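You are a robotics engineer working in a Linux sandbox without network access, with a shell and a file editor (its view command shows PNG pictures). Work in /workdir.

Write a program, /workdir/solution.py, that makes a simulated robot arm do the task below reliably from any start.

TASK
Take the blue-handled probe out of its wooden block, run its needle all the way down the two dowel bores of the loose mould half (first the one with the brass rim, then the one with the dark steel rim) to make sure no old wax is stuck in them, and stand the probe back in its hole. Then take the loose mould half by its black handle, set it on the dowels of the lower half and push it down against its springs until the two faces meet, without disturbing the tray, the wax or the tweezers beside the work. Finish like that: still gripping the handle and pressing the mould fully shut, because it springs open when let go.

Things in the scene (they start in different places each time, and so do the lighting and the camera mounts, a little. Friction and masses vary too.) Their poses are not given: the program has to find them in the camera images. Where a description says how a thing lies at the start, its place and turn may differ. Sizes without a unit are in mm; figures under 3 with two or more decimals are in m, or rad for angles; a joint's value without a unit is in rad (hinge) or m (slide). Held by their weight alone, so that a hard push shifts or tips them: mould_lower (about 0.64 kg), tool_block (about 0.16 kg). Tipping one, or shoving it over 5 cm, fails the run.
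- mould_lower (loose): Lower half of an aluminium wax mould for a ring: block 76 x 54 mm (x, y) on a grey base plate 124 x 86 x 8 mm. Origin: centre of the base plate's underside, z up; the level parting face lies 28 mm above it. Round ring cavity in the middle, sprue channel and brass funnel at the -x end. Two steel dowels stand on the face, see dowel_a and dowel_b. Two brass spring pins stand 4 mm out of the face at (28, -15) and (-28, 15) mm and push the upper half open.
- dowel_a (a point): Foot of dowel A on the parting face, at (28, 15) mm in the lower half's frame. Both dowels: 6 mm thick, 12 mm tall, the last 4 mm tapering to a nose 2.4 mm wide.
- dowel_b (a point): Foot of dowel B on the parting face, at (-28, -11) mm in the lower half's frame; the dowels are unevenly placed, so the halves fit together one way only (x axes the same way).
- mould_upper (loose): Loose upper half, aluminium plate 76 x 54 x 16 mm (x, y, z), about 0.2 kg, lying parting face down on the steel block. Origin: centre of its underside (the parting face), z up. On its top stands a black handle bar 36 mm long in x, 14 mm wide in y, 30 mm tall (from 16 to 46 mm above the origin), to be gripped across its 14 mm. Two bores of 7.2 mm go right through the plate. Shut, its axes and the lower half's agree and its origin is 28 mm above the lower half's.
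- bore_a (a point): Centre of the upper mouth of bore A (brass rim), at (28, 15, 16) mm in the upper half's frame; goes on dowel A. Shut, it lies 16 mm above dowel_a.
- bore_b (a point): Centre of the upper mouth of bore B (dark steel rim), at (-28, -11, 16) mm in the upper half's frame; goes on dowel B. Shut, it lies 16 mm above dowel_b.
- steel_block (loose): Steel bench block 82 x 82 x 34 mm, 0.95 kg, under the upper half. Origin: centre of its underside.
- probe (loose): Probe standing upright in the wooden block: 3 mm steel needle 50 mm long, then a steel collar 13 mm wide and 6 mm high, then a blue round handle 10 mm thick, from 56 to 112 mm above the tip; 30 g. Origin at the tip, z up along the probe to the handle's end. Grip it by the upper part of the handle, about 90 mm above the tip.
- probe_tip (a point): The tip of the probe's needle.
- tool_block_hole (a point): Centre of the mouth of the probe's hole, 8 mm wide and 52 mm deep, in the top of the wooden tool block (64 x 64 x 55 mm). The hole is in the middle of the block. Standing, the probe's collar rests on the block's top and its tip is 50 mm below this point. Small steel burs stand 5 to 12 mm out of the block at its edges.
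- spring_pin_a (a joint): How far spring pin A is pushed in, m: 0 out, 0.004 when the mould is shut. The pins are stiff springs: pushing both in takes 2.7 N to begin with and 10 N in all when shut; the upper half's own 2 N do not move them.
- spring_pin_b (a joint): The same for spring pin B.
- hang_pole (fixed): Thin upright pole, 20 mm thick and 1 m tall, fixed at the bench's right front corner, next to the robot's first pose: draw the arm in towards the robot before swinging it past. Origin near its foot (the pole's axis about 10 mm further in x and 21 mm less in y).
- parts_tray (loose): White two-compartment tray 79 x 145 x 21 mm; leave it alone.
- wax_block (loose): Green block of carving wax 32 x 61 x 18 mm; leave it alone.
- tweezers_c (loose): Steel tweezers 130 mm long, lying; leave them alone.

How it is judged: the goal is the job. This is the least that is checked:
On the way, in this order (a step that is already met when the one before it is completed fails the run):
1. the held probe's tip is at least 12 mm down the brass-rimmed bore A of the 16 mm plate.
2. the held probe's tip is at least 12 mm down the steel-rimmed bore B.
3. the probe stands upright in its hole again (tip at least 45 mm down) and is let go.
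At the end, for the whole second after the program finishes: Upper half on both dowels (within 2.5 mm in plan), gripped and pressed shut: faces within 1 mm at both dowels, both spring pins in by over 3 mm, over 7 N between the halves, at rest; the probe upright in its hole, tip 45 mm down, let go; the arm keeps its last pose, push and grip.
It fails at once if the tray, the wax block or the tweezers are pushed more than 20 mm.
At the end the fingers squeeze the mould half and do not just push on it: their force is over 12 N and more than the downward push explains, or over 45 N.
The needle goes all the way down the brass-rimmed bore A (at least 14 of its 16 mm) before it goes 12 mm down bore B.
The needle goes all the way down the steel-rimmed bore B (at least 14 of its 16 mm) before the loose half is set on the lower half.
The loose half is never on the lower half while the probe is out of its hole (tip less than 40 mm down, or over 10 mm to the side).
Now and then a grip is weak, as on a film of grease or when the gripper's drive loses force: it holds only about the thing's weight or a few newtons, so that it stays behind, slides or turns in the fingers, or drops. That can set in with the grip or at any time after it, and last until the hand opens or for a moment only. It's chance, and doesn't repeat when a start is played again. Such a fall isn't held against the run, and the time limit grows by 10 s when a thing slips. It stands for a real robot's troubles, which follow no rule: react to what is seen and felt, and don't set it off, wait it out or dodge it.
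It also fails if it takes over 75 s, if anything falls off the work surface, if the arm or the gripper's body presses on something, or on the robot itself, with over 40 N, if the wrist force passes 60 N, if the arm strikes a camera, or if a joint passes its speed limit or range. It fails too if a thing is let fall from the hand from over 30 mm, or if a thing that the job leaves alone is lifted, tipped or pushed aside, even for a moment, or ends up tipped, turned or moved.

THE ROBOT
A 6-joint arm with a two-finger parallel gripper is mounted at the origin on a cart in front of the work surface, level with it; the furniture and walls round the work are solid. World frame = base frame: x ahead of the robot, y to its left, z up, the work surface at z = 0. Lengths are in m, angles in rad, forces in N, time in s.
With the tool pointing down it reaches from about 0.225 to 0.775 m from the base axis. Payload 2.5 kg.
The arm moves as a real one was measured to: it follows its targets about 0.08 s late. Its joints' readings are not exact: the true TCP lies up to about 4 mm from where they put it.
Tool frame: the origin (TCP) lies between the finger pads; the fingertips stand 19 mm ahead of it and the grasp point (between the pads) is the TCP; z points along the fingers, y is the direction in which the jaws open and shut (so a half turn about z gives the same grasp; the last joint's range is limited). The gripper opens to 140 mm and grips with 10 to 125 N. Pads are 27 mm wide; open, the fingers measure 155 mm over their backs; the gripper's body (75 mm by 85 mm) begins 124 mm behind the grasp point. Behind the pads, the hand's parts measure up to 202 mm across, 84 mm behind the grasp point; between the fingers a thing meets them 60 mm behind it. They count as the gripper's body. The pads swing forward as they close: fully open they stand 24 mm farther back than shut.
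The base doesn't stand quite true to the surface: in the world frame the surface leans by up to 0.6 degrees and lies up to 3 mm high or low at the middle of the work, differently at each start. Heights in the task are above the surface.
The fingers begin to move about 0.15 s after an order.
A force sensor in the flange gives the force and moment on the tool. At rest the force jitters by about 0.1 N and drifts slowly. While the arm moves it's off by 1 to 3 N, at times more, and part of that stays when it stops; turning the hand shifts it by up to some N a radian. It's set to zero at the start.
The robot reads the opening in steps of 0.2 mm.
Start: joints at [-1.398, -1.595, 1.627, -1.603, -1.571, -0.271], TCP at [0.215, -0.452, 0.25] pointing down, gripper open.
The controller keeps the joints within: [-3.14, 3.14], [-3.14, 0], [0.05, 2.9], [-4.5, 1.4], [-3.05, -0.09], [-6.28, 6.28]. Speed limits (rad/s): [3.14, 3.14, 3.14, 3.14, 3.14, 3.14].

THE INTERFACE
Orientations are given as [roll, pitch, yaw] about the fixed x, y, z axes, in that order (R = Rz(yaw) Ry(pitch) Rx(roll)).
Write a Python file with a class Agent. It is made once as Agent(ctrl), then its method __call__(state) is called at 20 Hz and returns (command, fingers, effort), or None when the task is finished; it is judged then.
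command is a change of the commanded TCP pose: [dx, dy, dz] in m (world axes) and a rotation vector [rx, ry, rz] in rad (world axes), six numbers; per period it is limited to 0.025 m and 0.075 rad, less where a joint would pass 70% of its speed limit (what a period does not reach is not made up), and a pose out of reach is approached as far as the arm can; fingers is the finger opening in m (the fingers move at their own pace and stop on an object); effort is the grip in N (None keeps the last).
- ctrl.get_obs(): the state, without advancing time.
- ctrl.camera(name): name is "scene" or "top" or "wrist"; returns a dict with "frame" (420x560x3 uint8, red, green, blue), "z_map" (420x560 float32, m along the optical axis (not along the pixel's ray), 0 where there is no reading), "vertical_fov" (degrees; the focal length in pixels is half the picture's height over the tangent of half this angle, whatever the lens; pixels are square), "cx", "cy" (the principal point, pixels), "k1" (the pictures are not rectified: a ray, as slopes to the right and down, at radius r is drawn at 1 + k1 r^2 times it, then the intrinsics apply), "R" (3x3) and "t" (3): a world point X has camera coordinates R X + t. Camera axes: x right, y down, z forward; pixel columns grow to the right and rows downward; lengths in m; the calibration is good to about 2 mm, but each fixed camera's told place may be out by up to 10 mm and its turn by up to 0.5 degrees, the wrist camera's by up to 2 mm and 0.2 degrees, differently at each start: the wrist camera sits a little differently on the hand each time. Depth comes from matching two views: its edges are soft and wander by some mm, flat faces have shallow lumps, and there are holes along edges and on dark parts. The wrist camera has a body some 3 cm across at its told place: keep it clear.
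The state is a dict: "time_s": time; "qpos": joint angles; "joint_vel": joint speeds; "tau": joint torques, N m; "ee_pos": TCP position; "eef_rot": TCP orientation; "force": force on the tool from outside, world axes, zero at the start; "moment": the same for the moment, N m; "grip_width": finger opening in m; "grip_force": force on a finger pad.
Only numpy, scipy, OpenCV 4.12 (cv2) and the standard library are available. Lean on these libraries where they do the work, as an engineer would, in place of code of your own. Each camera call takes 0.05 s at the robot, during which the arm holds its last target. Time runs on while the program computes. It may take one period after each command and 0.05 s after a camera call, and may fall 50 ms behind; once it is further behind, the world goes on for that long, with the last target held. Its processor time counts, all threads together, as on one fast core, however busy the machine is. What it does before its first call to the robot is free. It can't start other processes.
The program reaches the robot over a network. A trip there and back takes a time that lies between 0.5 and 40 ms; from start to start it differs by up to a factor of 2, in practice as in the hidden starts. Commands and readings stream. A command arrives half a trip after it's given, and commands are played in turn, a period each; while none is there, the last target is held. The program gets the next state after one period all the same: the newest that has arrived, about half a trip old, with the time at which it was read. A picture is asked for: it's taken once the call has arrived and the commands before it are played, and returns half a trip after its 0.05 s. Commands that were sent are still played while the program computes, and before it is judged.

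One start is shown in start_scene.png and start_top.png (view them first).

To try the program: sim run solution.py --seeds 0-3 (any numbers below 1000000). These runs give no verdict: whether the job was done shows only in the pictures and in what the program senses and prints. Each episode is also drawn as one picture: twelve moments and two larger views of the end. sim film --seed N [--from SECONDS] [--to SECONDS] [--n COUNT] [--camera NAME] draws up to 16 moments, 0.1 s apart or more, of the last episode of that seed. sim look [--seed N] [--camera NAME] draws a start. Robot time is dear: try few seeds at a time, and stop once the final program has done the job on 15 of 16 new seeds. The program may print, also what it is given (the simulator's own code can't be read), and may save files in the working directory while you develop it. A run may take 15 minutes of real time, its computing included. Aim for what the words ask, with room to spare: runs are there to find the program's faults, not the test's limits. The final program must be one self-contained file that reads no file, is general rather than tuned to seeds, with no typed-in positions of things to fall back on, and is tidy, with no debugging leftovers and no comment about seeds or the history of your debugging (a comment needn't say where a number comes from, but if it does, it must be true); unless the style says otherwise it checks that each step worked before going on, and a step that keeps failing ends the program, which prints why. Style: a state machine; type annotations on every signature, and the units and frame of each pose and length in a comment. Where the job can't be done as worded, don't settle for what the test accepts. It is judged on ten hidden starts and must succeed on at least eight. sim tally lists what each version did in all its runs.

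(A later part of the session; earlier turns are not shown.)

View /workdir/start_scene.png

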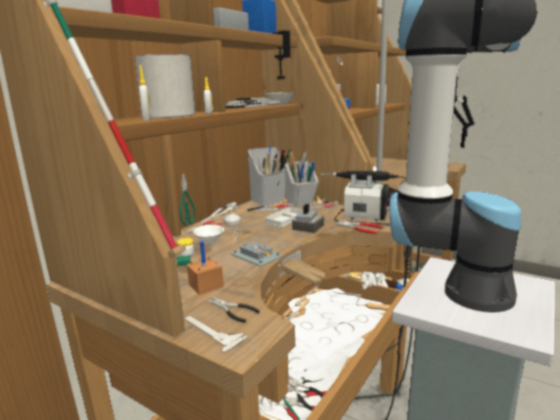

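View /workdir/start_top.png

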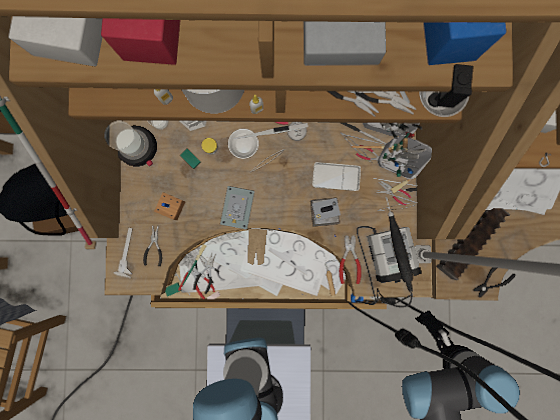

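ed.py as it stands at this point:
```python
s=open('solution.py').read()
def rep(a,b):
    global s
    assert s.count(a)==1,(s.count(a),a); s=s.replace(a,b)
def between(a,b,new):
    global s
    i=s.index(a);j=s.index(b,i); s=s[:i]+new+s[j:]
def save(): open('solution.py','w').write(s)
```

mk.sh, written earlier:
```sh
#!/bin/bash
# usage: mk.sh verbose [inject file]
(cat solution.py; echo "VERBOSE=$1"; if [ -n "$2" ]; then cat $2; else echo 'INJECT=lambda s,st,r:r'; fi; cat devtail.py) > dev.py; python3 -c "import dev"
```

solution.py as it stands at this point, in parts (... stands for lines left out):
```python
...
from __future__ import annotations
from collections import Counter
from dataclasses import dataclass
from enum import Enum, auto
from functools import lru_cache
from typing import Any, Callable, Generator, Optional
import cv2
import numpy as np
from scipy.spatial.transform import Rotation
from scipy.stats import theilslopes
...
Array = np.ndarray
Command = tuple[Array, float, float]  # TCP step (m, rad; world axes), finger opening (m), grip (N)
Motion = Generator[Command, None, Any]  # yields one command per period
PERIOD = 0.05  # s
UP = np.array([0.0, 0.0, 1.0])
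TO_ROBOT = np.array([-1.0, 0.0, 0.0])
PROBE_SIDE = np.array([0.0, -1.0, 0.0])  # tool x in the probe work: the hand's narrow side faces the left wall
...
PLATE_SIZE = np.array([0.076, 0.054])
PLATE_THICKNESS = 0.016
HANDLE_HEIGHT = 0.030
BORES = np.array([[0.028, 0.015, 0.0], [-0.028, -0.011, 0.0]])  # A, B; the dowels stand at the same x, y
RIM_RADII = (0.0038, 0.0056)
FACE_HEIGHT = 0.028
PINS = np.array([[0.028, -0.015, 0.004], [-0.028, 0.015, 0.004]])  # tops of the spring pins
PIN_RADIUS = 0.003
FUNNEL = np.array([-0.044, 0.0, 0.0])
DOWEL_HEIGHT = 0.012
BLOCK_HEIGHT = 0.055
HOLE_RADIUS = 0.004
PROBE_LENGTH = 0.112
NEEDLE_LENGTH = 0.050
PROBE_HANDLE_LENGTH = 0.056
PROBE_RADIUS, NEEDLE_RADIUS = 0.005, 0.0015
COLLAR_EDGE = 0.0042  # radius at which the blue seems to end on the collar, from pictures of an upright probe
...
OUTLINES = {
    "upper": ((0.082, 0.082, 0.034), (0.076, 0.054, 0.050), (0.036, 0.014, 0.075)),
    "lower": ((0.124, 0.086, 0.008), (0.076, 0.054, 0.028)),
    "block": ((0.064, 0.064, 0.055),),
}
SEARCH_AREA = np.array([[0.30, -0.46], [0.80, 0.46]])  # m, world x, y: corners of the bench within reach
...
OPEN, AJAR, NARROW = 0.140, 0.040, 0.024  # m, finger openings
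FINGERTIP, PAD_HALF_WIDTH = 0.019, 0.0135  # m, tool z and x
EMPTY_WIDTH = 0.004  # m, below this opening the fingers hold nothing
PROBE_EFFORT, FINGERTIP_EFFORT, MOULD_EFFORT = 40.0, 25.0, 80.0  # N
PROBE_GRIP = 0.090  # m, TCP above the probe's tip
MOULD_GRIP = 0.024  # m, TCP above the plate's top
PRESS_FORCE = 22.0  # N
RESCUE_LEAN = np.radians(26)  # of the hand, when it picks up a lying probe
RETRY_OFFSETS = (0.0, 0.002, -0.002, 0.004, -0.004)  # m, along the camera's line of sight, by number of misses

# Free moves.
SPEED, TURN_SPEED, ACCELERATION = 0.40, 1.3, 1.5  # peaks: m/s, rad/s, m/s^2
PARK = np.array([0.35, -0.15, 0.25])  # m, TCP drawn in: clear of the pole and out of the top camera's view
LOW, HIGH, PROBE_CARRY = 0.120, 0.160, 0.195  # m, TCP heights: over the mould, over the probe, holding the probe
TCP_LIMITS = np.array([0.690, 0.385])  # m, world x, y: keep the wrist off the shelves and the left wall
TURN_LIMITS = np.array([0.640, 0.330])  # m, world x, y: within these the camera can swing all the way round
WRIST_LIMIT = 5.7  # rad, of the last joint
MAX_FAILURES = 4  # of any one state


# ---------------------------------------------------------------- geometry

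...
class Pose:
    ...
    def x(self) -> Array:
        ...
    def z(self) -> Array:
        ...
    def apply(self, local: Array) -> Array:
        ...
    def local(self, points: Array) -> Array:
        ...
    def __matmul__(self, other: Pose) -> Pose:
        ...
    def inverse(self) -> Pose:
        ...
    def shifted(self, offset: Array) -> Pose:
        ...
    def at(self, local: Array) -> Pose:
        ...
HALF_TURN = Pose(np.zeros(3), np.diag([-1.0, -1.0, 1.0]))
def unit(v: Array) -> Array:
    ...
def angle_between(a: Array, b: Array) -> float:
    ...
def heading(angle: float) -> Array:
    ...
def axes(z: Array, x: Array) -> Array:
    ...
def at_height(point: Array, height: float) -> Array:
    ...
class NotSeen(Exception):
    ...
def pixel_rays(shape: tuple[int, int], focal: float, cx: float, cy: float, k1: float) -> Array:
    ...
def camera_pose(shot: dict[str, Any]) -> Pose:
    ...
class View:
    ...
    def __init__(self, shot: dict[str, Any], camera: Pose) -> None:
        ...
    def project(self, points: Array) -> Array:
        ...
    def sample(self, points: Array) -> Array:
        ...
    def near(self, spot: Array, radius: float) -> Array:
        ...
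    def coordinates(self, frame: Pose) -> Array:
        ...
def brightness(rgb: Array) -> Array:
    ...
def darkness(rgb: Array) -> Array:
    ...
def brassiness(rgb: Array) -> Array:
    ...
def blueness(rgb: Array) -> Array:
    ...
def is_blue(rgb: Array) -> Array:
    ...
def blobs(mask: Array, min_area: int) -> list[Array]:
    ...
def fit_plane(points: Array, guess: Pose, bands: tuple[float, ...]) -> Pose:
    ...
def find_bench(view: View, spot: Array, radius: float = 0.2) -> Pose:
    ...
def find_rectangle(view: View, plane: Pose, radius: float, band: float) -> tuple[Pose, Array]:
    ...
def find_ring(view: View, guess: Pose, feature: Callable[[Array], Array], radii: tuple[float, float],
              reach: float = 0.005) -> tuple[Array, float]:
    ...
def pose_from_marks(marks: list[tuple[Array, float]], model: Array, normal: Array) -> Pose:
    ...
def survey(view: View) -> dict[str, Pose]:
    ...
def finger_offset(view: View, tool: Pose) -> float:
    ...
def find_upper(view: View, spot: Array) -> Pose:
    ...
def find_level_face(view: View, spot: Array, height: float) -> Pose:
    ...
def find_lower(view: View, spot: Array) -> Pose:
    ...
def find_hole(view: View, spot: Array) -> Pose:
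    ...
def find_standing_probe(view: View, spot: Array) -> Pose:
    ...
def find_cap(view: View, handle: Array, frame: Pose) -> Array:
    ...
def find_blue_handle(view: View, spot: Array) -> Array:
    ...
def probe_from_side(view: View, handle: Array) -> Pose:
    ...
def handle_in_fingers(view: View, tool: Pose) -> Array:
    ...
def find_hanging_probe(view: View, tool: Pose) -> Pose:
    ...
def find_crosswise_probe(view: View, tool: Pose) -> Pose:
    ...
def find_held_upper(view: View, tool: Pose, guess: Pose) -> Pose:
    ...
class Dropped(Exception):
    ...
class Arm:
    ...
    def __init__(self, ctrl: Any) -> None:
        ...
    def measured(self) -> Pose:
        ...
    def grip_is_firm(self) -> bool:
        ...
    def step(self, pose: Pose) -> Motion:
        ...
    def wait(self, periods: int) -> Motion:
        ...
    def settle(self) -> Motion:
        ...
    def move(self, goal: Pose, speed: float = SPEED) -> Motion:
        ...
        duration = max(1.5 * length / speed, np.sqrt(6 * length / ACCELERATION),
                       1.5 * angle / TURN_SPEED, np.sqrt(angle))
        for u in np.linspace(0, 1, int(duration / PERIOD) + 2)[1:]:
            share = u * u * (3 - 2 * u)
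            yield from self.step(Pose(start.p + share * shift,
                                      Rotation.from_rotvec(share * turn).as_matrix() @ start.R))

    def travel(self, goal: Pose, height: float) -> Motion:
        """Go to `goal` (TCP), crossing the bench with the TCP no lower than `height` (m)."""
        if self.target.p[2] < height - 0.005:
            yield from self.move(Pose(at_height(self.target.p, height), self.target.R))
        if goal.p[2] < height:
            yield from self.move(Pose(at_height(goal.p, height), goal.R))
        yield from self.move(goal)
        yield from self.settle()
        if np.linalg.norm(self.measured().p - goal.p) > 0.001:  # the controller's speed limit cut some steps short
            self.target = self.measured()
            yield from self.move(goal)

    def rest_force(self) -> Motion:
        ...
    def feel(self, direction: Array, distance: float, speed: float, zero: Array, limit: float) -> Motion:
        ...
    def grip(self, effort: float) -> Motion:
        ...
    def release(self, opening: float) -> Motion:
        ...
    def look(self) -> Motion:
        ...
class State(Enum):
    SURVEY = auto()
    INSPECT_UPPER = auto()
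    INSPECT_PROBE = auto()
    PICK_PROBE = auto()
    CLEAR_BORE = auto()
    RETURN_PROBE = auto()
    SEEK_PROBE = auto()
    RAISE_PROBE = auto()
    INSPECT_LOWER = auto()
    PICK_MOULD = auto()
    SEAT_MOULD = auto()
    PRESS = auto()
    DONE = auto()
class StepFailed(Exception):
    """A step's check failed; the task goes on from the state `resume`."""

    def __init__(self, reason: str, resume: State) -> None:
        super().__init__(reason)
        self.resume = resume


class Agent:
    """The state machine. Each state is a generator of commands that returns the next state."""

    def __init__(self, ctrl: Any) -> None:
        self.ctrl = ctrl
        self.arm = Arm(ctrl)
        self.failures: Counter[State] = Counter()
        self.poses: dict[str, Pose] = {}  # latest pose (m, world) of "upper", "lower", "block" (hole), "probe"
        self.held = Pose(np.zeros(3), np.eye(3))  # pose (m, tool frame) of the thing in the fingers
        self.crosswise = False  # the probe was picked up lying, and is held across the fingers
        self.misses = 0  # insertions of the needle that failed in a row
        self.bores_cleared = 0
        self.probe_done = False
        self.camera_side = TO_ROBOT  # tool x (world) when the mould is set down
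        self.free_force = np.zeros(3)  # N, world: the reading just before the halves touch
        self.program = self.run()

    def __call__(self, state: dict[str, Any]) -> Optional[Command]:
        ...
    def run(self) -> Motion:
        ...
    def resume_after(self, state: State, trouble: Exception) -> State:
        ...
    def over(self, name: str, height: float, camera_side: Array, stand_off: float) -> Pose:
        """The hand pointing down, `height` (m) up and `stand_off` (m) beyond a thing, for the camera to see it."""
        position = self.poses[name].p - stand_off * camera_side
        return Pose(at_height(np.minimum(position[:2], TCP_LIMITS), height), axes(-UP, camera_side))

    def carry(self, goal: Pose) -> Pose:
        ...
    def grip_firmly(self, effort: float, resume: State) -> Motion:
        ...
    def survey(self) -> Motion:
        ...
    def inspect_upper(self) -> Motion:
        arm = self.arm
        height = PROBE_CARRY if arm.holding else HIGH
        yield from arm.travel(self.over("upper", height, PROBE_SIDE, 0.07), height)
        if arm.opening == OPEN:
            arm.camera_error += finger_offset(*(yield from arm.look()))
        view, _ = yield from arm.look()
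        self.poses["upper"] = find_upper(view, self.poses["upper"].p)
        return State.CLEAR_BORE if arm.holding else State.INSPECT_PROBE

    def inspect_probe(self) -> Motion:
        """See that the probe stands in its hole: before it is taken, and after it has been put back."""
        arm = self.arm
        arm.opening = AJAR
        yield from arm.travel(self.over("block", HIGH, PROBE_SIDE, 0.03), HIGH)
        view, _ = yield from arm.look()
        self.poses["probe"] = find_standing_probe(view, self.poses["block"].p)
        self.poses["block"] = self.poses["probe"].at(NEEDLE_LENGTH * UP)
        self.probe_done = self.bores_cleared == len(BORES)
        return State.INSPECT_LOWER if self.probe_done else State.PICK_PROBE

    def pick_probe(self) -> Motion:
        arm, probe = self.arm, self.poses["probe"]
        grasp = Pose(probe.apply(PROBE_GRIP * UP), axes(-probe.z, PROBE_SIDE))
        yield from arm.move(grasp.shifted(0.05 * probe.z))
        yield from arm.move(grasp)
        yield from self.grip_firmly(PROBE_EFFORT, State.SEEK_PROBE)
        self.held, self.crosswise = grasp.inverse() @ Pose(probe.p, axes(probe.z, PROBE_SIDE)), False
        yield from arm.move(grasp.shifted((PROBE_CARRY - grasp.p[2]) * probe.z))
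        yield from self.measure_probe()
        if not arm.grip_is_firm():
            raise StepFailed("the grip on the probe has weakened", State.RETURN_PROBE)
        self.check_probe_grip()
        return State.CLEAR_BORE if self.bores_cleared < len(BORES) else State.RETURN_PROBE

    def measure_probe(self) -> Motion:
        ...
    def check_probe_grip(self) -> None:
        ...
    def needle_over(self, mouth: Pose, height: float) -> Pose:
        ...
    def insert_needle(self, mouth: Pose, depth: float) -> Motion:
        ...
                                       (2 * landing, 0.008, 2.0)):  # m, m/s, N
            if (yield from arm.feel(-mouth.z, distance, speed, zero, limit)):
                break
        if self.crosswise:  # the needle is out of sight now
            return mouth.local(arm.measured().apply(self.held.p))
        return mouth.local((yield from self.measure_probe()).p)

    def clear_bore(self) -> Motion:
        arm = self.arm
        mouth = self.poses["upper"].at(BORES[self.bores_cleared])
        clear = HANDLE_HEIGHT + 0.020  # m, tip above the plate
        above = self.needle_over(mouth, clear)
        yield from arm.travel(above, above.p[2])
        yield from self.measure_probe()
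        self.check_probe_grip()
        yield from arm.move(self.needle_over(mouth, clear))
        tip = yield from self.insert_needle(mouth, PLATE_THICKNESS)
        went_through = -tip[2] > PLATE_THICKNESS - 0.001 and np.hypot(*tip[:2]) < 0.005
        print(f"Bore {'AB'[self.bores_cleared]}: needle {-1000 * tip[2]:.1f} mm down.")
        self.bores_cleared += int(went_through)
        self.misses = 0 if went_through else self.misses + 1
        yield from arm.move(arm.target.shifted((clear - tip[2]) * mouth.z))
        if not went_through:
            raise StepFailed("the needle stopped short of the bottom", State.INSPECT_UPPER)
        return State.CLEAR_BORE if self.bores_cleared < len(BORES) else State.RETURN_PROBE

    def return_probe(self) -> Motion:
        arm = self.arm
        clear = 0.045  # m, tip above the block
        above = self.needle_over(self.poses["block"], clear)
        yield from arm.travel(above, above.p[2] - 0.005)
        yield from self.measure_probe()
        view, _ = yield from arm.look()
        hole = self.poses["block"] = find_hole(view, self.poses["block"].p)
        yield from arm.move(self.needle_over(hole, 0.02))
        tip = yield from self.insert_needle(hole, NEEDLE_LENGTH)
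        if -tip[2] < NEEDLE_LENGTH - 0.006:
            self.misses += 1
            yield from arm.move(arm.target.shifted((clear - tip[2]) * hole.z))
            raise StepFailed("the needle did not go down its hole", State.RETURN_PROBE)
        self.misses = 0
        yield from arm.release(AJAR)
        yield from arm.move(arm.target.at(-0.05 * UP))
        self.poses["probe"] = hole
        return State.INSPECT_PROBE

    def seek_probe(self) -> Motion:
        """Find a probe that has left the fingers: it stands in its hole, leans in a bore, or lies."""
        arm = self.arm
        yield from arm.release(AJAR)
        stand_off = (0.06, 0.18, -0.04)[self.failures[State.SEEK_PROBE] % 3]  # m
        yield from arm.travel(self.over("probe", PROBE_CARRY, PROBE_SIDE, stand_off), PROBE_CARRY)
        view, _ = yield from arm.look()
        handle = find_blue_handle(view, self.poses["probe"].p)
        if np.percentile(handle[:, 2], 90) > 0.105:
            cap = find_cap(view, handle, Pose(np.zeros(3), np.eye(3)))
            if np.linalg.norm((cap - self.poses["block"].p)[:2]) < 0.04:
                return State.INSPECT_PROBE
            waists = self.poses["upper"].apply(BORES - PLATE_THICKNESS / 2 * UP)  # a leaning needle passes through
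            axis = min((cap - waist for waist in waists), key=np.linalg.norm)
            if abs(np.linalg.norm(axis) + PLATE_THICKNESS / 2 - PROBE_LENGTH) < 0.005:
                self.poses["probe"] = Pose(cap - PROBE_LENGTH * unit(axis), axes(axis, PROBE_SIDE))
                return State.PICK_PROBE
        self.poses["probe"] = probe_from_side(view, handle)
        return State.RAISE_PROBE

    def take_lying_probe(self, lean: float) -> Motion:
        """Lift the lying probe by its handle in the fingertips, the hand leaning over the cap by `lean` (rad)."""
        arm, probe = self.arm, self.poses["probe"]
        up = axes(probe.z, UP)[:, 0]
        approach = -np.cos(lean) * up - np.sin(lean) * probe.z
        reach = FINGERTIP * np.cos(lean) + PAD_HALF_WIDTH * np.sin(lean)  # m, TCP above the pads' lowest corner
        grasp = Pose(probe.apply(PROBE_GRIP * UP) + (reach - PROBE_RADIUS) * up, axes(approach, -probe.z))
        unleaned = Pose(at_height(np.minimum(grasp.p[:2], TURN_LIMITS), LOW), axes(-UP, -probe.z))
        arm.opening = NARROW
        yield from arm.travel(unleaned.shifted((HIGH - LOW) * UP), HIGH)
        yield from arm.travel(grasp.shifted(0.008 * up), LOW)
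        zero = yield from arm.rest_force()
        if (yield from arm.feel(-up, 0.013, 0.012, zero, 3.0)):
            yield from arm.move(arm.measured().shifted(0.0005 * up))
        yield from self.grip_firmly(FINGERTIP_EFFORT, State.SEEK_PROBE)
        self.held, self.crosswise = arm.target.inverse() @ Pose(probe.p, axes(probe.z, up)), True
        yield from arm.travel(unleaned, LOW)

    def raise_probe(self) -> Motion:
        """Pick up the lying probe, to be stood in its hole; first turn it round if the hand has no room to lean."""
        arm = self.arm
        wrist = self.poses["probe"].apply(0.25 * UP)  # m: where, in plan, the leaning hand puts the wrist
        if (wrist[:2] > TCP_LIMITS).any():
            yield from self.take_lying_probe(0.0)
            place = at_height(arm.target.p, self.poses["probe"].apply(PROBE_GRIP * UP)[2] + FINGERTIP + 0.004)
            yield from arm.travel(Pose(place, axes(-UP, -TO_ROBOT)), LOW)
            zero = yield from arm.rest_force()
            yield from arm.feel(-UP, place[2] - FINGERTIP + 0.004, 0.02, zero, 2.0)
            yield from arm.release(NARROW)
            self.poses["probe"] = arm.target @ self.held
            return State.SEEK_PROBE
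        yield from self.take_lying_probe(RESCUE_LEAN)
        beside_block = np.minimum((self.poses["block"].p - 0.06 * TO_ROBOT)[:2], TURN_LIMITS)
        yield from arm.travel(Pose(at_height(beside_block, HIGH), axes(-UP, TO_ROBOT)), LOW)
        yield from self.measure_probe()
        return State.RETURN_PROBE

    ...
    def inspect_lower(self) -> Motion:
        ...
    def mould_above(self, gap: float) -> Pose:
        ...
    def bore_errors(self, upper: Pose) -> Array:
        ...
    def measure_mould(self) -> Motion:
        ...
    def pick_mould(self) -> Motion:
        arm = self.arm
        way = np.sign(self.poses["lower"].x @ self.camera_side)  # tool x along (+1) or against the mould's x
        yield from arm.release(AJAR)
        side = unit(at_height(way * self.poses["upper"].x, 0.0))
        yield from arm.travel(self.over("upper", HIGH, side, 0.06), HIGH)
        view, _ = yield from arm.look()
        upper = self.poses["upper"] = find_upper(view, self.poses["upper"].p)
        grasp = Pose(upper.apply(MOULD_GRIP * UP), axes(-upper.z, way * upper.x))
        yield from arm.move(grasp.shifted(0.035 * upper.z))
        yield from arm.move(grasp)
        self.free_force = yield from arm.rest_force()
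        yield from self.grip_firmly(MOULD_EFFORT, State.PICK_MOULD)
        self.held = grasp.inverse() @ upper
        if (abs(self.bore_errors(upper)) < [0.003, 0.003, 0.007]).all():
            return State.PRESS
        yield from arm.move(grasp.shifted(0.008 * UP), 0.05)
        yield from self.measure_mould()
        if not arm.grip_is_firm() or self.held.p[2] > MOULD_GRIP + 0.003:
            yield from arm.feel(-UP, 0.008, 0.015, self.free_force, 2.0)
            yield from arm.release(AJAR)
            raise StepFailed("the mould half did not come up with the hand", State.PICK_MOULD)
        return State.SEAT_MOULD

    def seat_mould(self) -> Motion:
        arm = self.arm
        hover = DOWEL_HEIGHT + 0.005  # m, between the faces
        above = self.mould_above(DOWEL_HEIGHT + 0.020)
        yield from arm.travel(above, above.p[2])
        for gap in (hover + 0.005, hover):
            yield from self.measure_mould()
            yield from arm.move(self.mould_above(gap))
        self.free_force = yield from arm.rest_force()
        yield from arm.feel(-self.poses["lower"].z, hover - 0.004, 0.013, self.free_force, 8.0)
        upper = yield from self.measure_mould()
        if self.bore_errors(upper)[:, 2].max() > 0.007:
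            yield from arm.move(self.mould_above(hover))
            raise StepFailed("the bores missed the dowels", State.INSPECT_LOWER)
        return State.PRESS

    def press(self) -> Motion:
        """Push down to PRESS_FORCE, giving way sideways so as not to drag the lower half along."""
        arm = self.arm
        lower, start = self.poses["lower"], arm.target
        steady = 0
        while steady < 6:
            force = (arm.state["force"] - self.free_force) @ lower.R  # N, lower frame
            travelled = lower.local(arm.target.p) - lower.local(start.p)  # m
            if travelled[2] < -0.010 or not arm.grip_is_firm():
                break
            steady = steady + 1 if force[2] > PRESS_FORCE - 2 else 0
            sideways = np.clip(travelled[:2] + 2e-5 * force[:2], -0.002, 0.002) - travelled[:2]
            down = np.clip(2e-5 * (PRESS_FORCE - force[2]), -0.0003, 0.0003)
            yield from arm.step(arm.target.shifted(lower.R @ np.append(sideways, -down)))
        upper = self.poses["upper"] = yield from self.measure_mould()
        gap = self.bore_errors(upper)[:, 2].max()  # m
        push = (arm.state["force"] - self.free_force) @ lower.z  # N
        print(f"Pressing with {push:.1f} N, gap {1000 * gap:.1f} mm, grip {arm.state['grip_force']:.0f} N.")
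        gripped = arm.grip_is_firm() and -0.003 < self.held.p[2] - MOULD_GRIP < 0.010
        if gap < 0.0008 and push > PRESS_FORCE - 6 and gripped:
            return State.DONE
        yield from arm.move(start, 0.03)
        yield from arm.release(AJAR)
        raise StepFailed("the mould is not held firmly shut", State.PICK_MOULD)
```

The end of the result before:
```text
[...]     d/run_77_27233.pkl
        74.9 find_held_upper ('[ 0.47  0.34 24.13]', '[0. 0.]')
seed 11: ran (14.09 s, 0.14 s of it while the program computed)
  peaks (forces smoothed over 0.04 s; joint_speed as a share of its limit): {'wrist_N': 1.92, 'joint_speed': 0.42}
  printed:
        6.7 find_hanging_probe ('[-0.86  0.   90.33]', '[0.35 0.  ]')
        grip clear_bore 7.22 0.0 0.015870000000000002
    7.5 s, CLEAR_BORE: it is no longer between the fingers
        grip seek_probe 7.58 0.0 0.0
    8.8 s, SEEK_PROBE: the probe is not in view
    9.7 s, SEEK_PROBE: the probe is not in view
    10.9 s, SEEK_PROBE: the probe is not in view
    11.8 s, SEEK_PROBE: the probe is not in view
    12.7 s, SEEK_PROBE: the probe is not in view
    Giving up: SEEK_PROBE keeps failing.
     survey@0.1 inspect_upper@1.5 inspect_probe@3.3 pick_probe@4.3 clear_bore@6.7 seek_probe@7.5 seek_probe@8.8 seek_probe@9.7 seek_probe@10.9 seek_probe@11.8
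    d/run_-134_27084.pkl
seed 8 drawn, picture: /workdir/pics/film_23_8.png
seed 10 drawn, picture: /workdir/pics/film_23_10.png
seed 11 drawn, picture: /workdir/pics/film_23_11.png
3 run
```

```bash
cd /workdir; sim film --seed 11 --from 7.1 --to 8.6 --n 16 --camera wrist; python3 - <<'E'
from solution import *
import pickle
np.set_printoptions(precision=2,suppress=True,linewidth=170)
D=pickle.load(open('d/run_89_27222.pkl','rb'))
for t,tag,n,c in D['shots']:
    if tag=='inspect_upper':
        T=camera_pose(c)@Pose(*D['mount']).inverse();u=find_upper(View(c,camera_pose(c).shifted(-D['err']*T.R[:,1])),np.array([.66,-.05,0]));print(t,u.p*1e3,u.x)
E
```

View /workdir/pics/film_23_11.png

```text
picture: /workdir/pics/part_1_11.png
2.9917 [671.02 -96.14  48.79] [ 0.51 -0.86  0.  ]
2.9917 [671.05 -96.12  48.79] [ 0.51 -0.86  0.  ]
54.3583 [ 672.69 -101.41   48.78] [ 0.53 -0.85 -0.  ]
```

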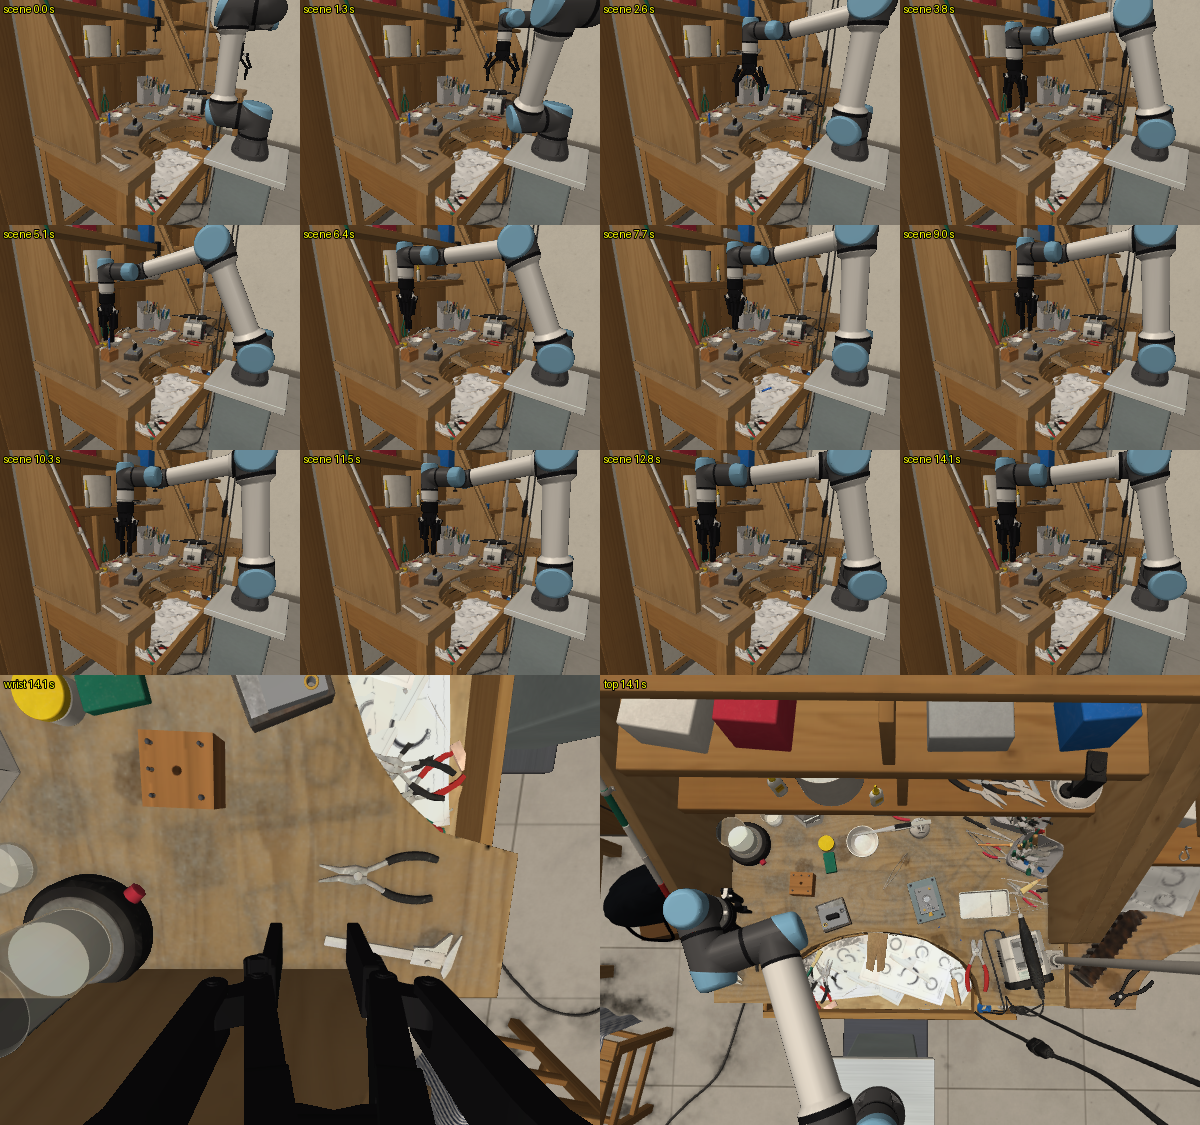

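```bash
cd /workdir; python3 - <<'E'
from ed import *
rep("SPEED, TURN_SPEED, ACCELERATION = 0.40, 1.3, 1.5  # peaks: m/s, rad/s, m/s^2","SPEED, ACCELERATION = 0.35, 1.5  # m/s, m/s^2\nCARRY_SPEED, CARRY_ACCELERATION = 0.20, 0.8  # the same with a thing in the hand\nTURN_SPEED, TURN_ACCELERATION = 1.35, 4.0  # rad/s, rad/s^2")
rep("TURN_LIMITS = np.array([0.640, 0.330])  # m, world x, y: within these the camera can swing all the way round","CAMERA_OVERHANG = 0.05  # m, how much farther than the wrist the camera sticks out\nTURN_LIMITS = TCP_LIMITS - CAMERA_OVERHANG  # m, world x, y: within these the hand can turn all the way round")
between("    def move(","    def travel(",'''    def move(self, goal: Pose) -> Motion:
        """Go straight to `goal` (TCP) with a trapezoidal speed profile."""
        start = self.target
        shift, turn = goal.p - start.p, Rotation.from_matrix(goal.R @ start.R.T).as_rotvec()
        if np.linalg.norm(turn) > 0.5 and abs(self.state["qpos"][5] + turn @ start.z) > WRIST_LIMIT:
            turn -= 2 * np.pi * unit(turn)  # the long way round
        length, angle = np.linalg.norm(shift), np.linalg.norm(turn)
        speed, acceleration = (CARRY_SPEED, CARRY_ACCELERATION) if self.holding else (SPEED, ACCELERATION)
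        ramp_squared = max(length / acceleration, angle / TURN_ACCELERATION, PERIOD**2)  # s^2, with no speed limit
        cruise = max(length / speed, angle / TURN_SPEED, np.sqrt(ramp_squared))  # s, the whole way at top speed
        ramp = ramp_squared / cruise  # s
        times = np.arange(PERIOD / 2, cruise + ramp, PERIOD)
        speeds = np.minimum(np.minimum(times, cruise + ramp - times), ramp)
        for share in np.cumsum(speeds) / speeds.sum():
            yield from self.step(Pose(start.p + share * shift,
                                      Rotation.from_rotvec(share * turn).as_matrix() @ start.R))

''')
rep("""        if np.linalg.norm(self.measured().p - goal.p) > 0.001:  # the controller's speed limit cut some steps short
            self.target = self.measured()
""","""        reached = self.measured()
        if np.linalg.norm(reached.p - goal.p) > 0.001 or abs(reached.R - goal.R).max() > 0.005:
            self.target = reached  # the controller's speed limit has cut some steps short
""")
rep("""        return Pose(at_height(np.minimum(position[:2], TCP_LIMITS), height), axes(-UP, camera_side))""",
"""        limits = TCP_LIMITS - CAMERA_OVERHANG * np.maximum(camera_side[:2], 0)
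        return Pose(at_height(np.minimum(position[:2], limits), height), axes(-UP, camera_side))""")
rep("""self.over("probe", PROBE_CARRY, PROBE_SIDE, stand_off)""","""self.over("probe", PROBE_CARRY, unit(at_height(arm.target.x, 0.0)), stand_off)""")
rep("""        yield from arm.release(AJAR)
        stand_off""","""        self.upper_known = False  # the probe may have struck it
        yield from arm.release(AJAR)
        stand_off""")
rep("""        self.poses["upper"] = find_upper(view, self.poses["upper"].p)
        return State.CLEAR""","""        self.poses["upper"], self.upper_known = find_upper(view, self.poses["upper"].p), True
        return State.CLEAR""")
rep("        self.misses = 0  #","        self.upper_known = False  # measured closely enough for the needle\n        self.misses = 0  #")
rep("""        arm = self.arm
        mouth = self""","""        if not self.upper_known:
            return State.INSPECT_UPPER
        arm = self.arm
        mouth = self""")
rep("        yield from arm.travel(unleaned.shifted((HIGH - LOW) * UP), HIGH)\n","        yield from arm.move(unleaned.shifted((HIGH - LOW) * UP))\n")
between("        arm = self.arm\n        wrist =","        yield from self.take_lying_probe(RESCUE_LEAN)",'''        arm, probe = self.arm, self.poses["probe"]
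        handle = probe.apply(PROBE_GRIP * UP)
        if not room_to_lean(handle, probe.z):
            yield from self.take_lying_probe(0.0)
            place = at_height(arm.target.p, handle[2] + FINGERTIP + 0.002)
            sides = [side for side in map(heading, np.radians(np.arange(0, 360, 10)))
                     if room_to_lean(place + [0.03, 0.03, 0.0], -side)]  # with 0.03 m to spare
            yield from arm.travel(Pose(place, axes(-UP, max(sides, key=lambda side: side @ arm.target.x))), LOW)
            zero = yield from arm.rest_force()
            yield from arm.feel(-UP, place[2] - FINGERTIP + 0.004, 0.015, zero, 2.0)
            yield from arm.release(NARROW)
            self.poses["probe"] = (arm.target @ self.held).at(PROBE_GRIP * UP)
            return State.SEEK_PROBE
''')
rep("class Agent:",'''def room_to_lean(tcp: Array, towards: Array) -> bool:
    """Whether the wrist clears the furniture with the hand at `tcp` (m, world), leaning by RESCUE_LEAN `towards`."""
    wrist_distance = 0.36  # m, from the TCP back to the end of the wrist
    return bool(((tcp + wrist_distance * np.sin(RESCUE_LEAN) * towards)[:2] < TCP_LIMITS).all())


class Agent:''')
rep("arm.move(grasp.shifted(0.008 * UP), 0.05)","arm.move(grasp.shifted(0.008 * UP))")
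rep("arm.move(start, 0.03)","arm.move(start)")
save()
E
cat > inj2.py <<'E'
def INJECT(s,st,r):
    # development only: brief openings in a bore, while carrying the mould, and while pressing
    d=s.__dict__.setdefault('inj',{}); t=s.cc.t
    if 'a' not in d and s.cc.tag=='clear_bore' and s.arm.target.p[2]-s.poses['upper'].p[2]<.082: d['a']=t
    if 'b' not in d and s.cc.tag=='seat_mould' and t>s.t0+BT: d['b']=t
    if 'c' not in d and s.cc.tag=='press' and t>s.t0+.6: d['c']=t
    for k,w,T in(('a',.016,.35),('b',.02,.35),('c',.0145,.5)):
        if k in d and t<d[k]+T: return r[0],w,r[2]
    return r
BT=.4+(int(__import__('time').time()*1000)%100)/100
E
./mk.sh 0 inj2.py && sim run dev.py --seeds 12-14
```

```text
seed 12: ran (61.51 s, 0.17 s of it while the program computed)
  peaks (forces smoothed over 0.04 s; joint_speed as a share of its limit): {'wrist_N': 21.02, 'joint_speed': 0.42}
  printed:
        grip clear_bore 12.19 0.0 0.015870000000000002
        grip clear_bore 12.59 41.29903095890768 0.00782
    Bore A: needle 17.0 mm down.
    14.1 s, CLEAR_BORE: the probe has slipped in the fingers
    Bore B: needle 16.9 mm down.
        grip seat_mould 46.42 0.0 0.02001
    46.8 s, SEAT_MOULD: it is no longer between the fingers
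        grip pick_mould 46.83 0.0 0.0
        grip press 54.94 0.0 0.014490000000000001
    Pressing with 1.8 N, gap 4.4 mm, grip 0 N.
        grip press 55.31 0.05042318254709244 0.014490000000000001
    55.6 s, PRESS: the mould is not held firmly shut
    Pressing with 21.0 N, gap -0.2 mm, grip 83 N.
    60.1 s: bores cleared, probe back, mould pressed shut.
     survey@0.1 inspect_upper@1.4 inspect_probe@2.5 pick_probe@4.4 clear_bore@6.6 clear_bore@13.4 return_probe@14.1 inspect_probe@21.8 pick_probe@22.5 clear_bore@24.7 return_probe@31.3 inspect_probe@39.0 inspect_lower@39.6 pick_mould@41.9 seat_mould@45.4 pick_mould@46.8 seat_mould@50.3 press@54.1 pick_mould@55.6 press@58.3
    d/run_-80_27447.pkl
seed 13: ran (5.86 s, 0.1 s of it while the program computed)
  peaks (forces smoothed over 0.04 s; joint_speed as a share of its limit): {'wrist_N': 2.13, 'joint_speed': 0.42}
  printed:
    3.5 s, INSPECT_UPPER: the face under the handle is not the mould plate
    3.8 s, INSPECT_UPPER: the face under the handle is not the mould plate
    4.0 s, INSPECT_UPPER: the face under the handle is not the mould plate
    4.2 s, INSPECT_UPPER: the face under the handle is not the mould plate
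    4.4 s, INSPECT_UPPER: the face under the handle is not the mould plate
    Giving up: INSPECT_UPPER keeps failing.
     survey@0.1 inspect_upper@1.4 inspect_upper@3.5 inspect_upper@3.8 inspect_upper@4.0 inspect_upper@4.2
    d/run_90_27323.pkl
seed 14: ran (46.36 s, 0.18 s of it while the program computed)
  peaks (forces smoothed over 0.04 s; joint_speed as a share of its limit): {'wrist_N': 21.18, 'joint_speed': 0.51}
  printed:
        grip clear_bore 10.38 3.8429338485002518 0.00966
        grip clear_bore 10.53 43.45073942095041 0.00782
        grip clear_bore 10.63 0.0 0.015870000000000002
        grip clear_bore 11.03 41.41251516994089 0.00805
    Bore A: needle 17.1 mm down.
    Bore B: needle 17.0 mm down.
        grip seat_mould 31.0 0.0 0.02001
    31.4 s, SEAT_MOULD: it is no longer between the fingers
        grip pick_mould 31.4 0.0 0.0
        grip press 39.77 0.0 0.014490000000000001
    Pressing with 2.4 N, gap 3.7 mm, grip 0 N.
        grip press 40.12 0.0 0.014490000000000001
    40.4 s, PRESS: the mould is not held firmly shut
    Pressing with 20.9 N, gap -0.2 mm, grip 82 N.
    45.0 s: bores cleared, probe back, mould pressed shut.
     survey@0.1 inspect_upper@1.5 inspect_probe@3.1 pick_probe@4.2 clear_bore@6.4 clear_bore@11.8 return_probe@16.1 inspect_probe@22.2 inspect_lower@22.9 pick_mould@25.1 seat_mould@29.5 pick_mould@31.4 seat_mould@35.0 press@38.9 pick_mould@40.4 press@43.2
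    d/run_-152_27402.pkl
seed 12 drawn, picture: /workdir/pics/film_26_12.png
seed 13 drawn, picture: /workdir/pics/film_26_13.png
seed 14 drawn, picture: /workdir/pics/film_26_14.png
3 run
```

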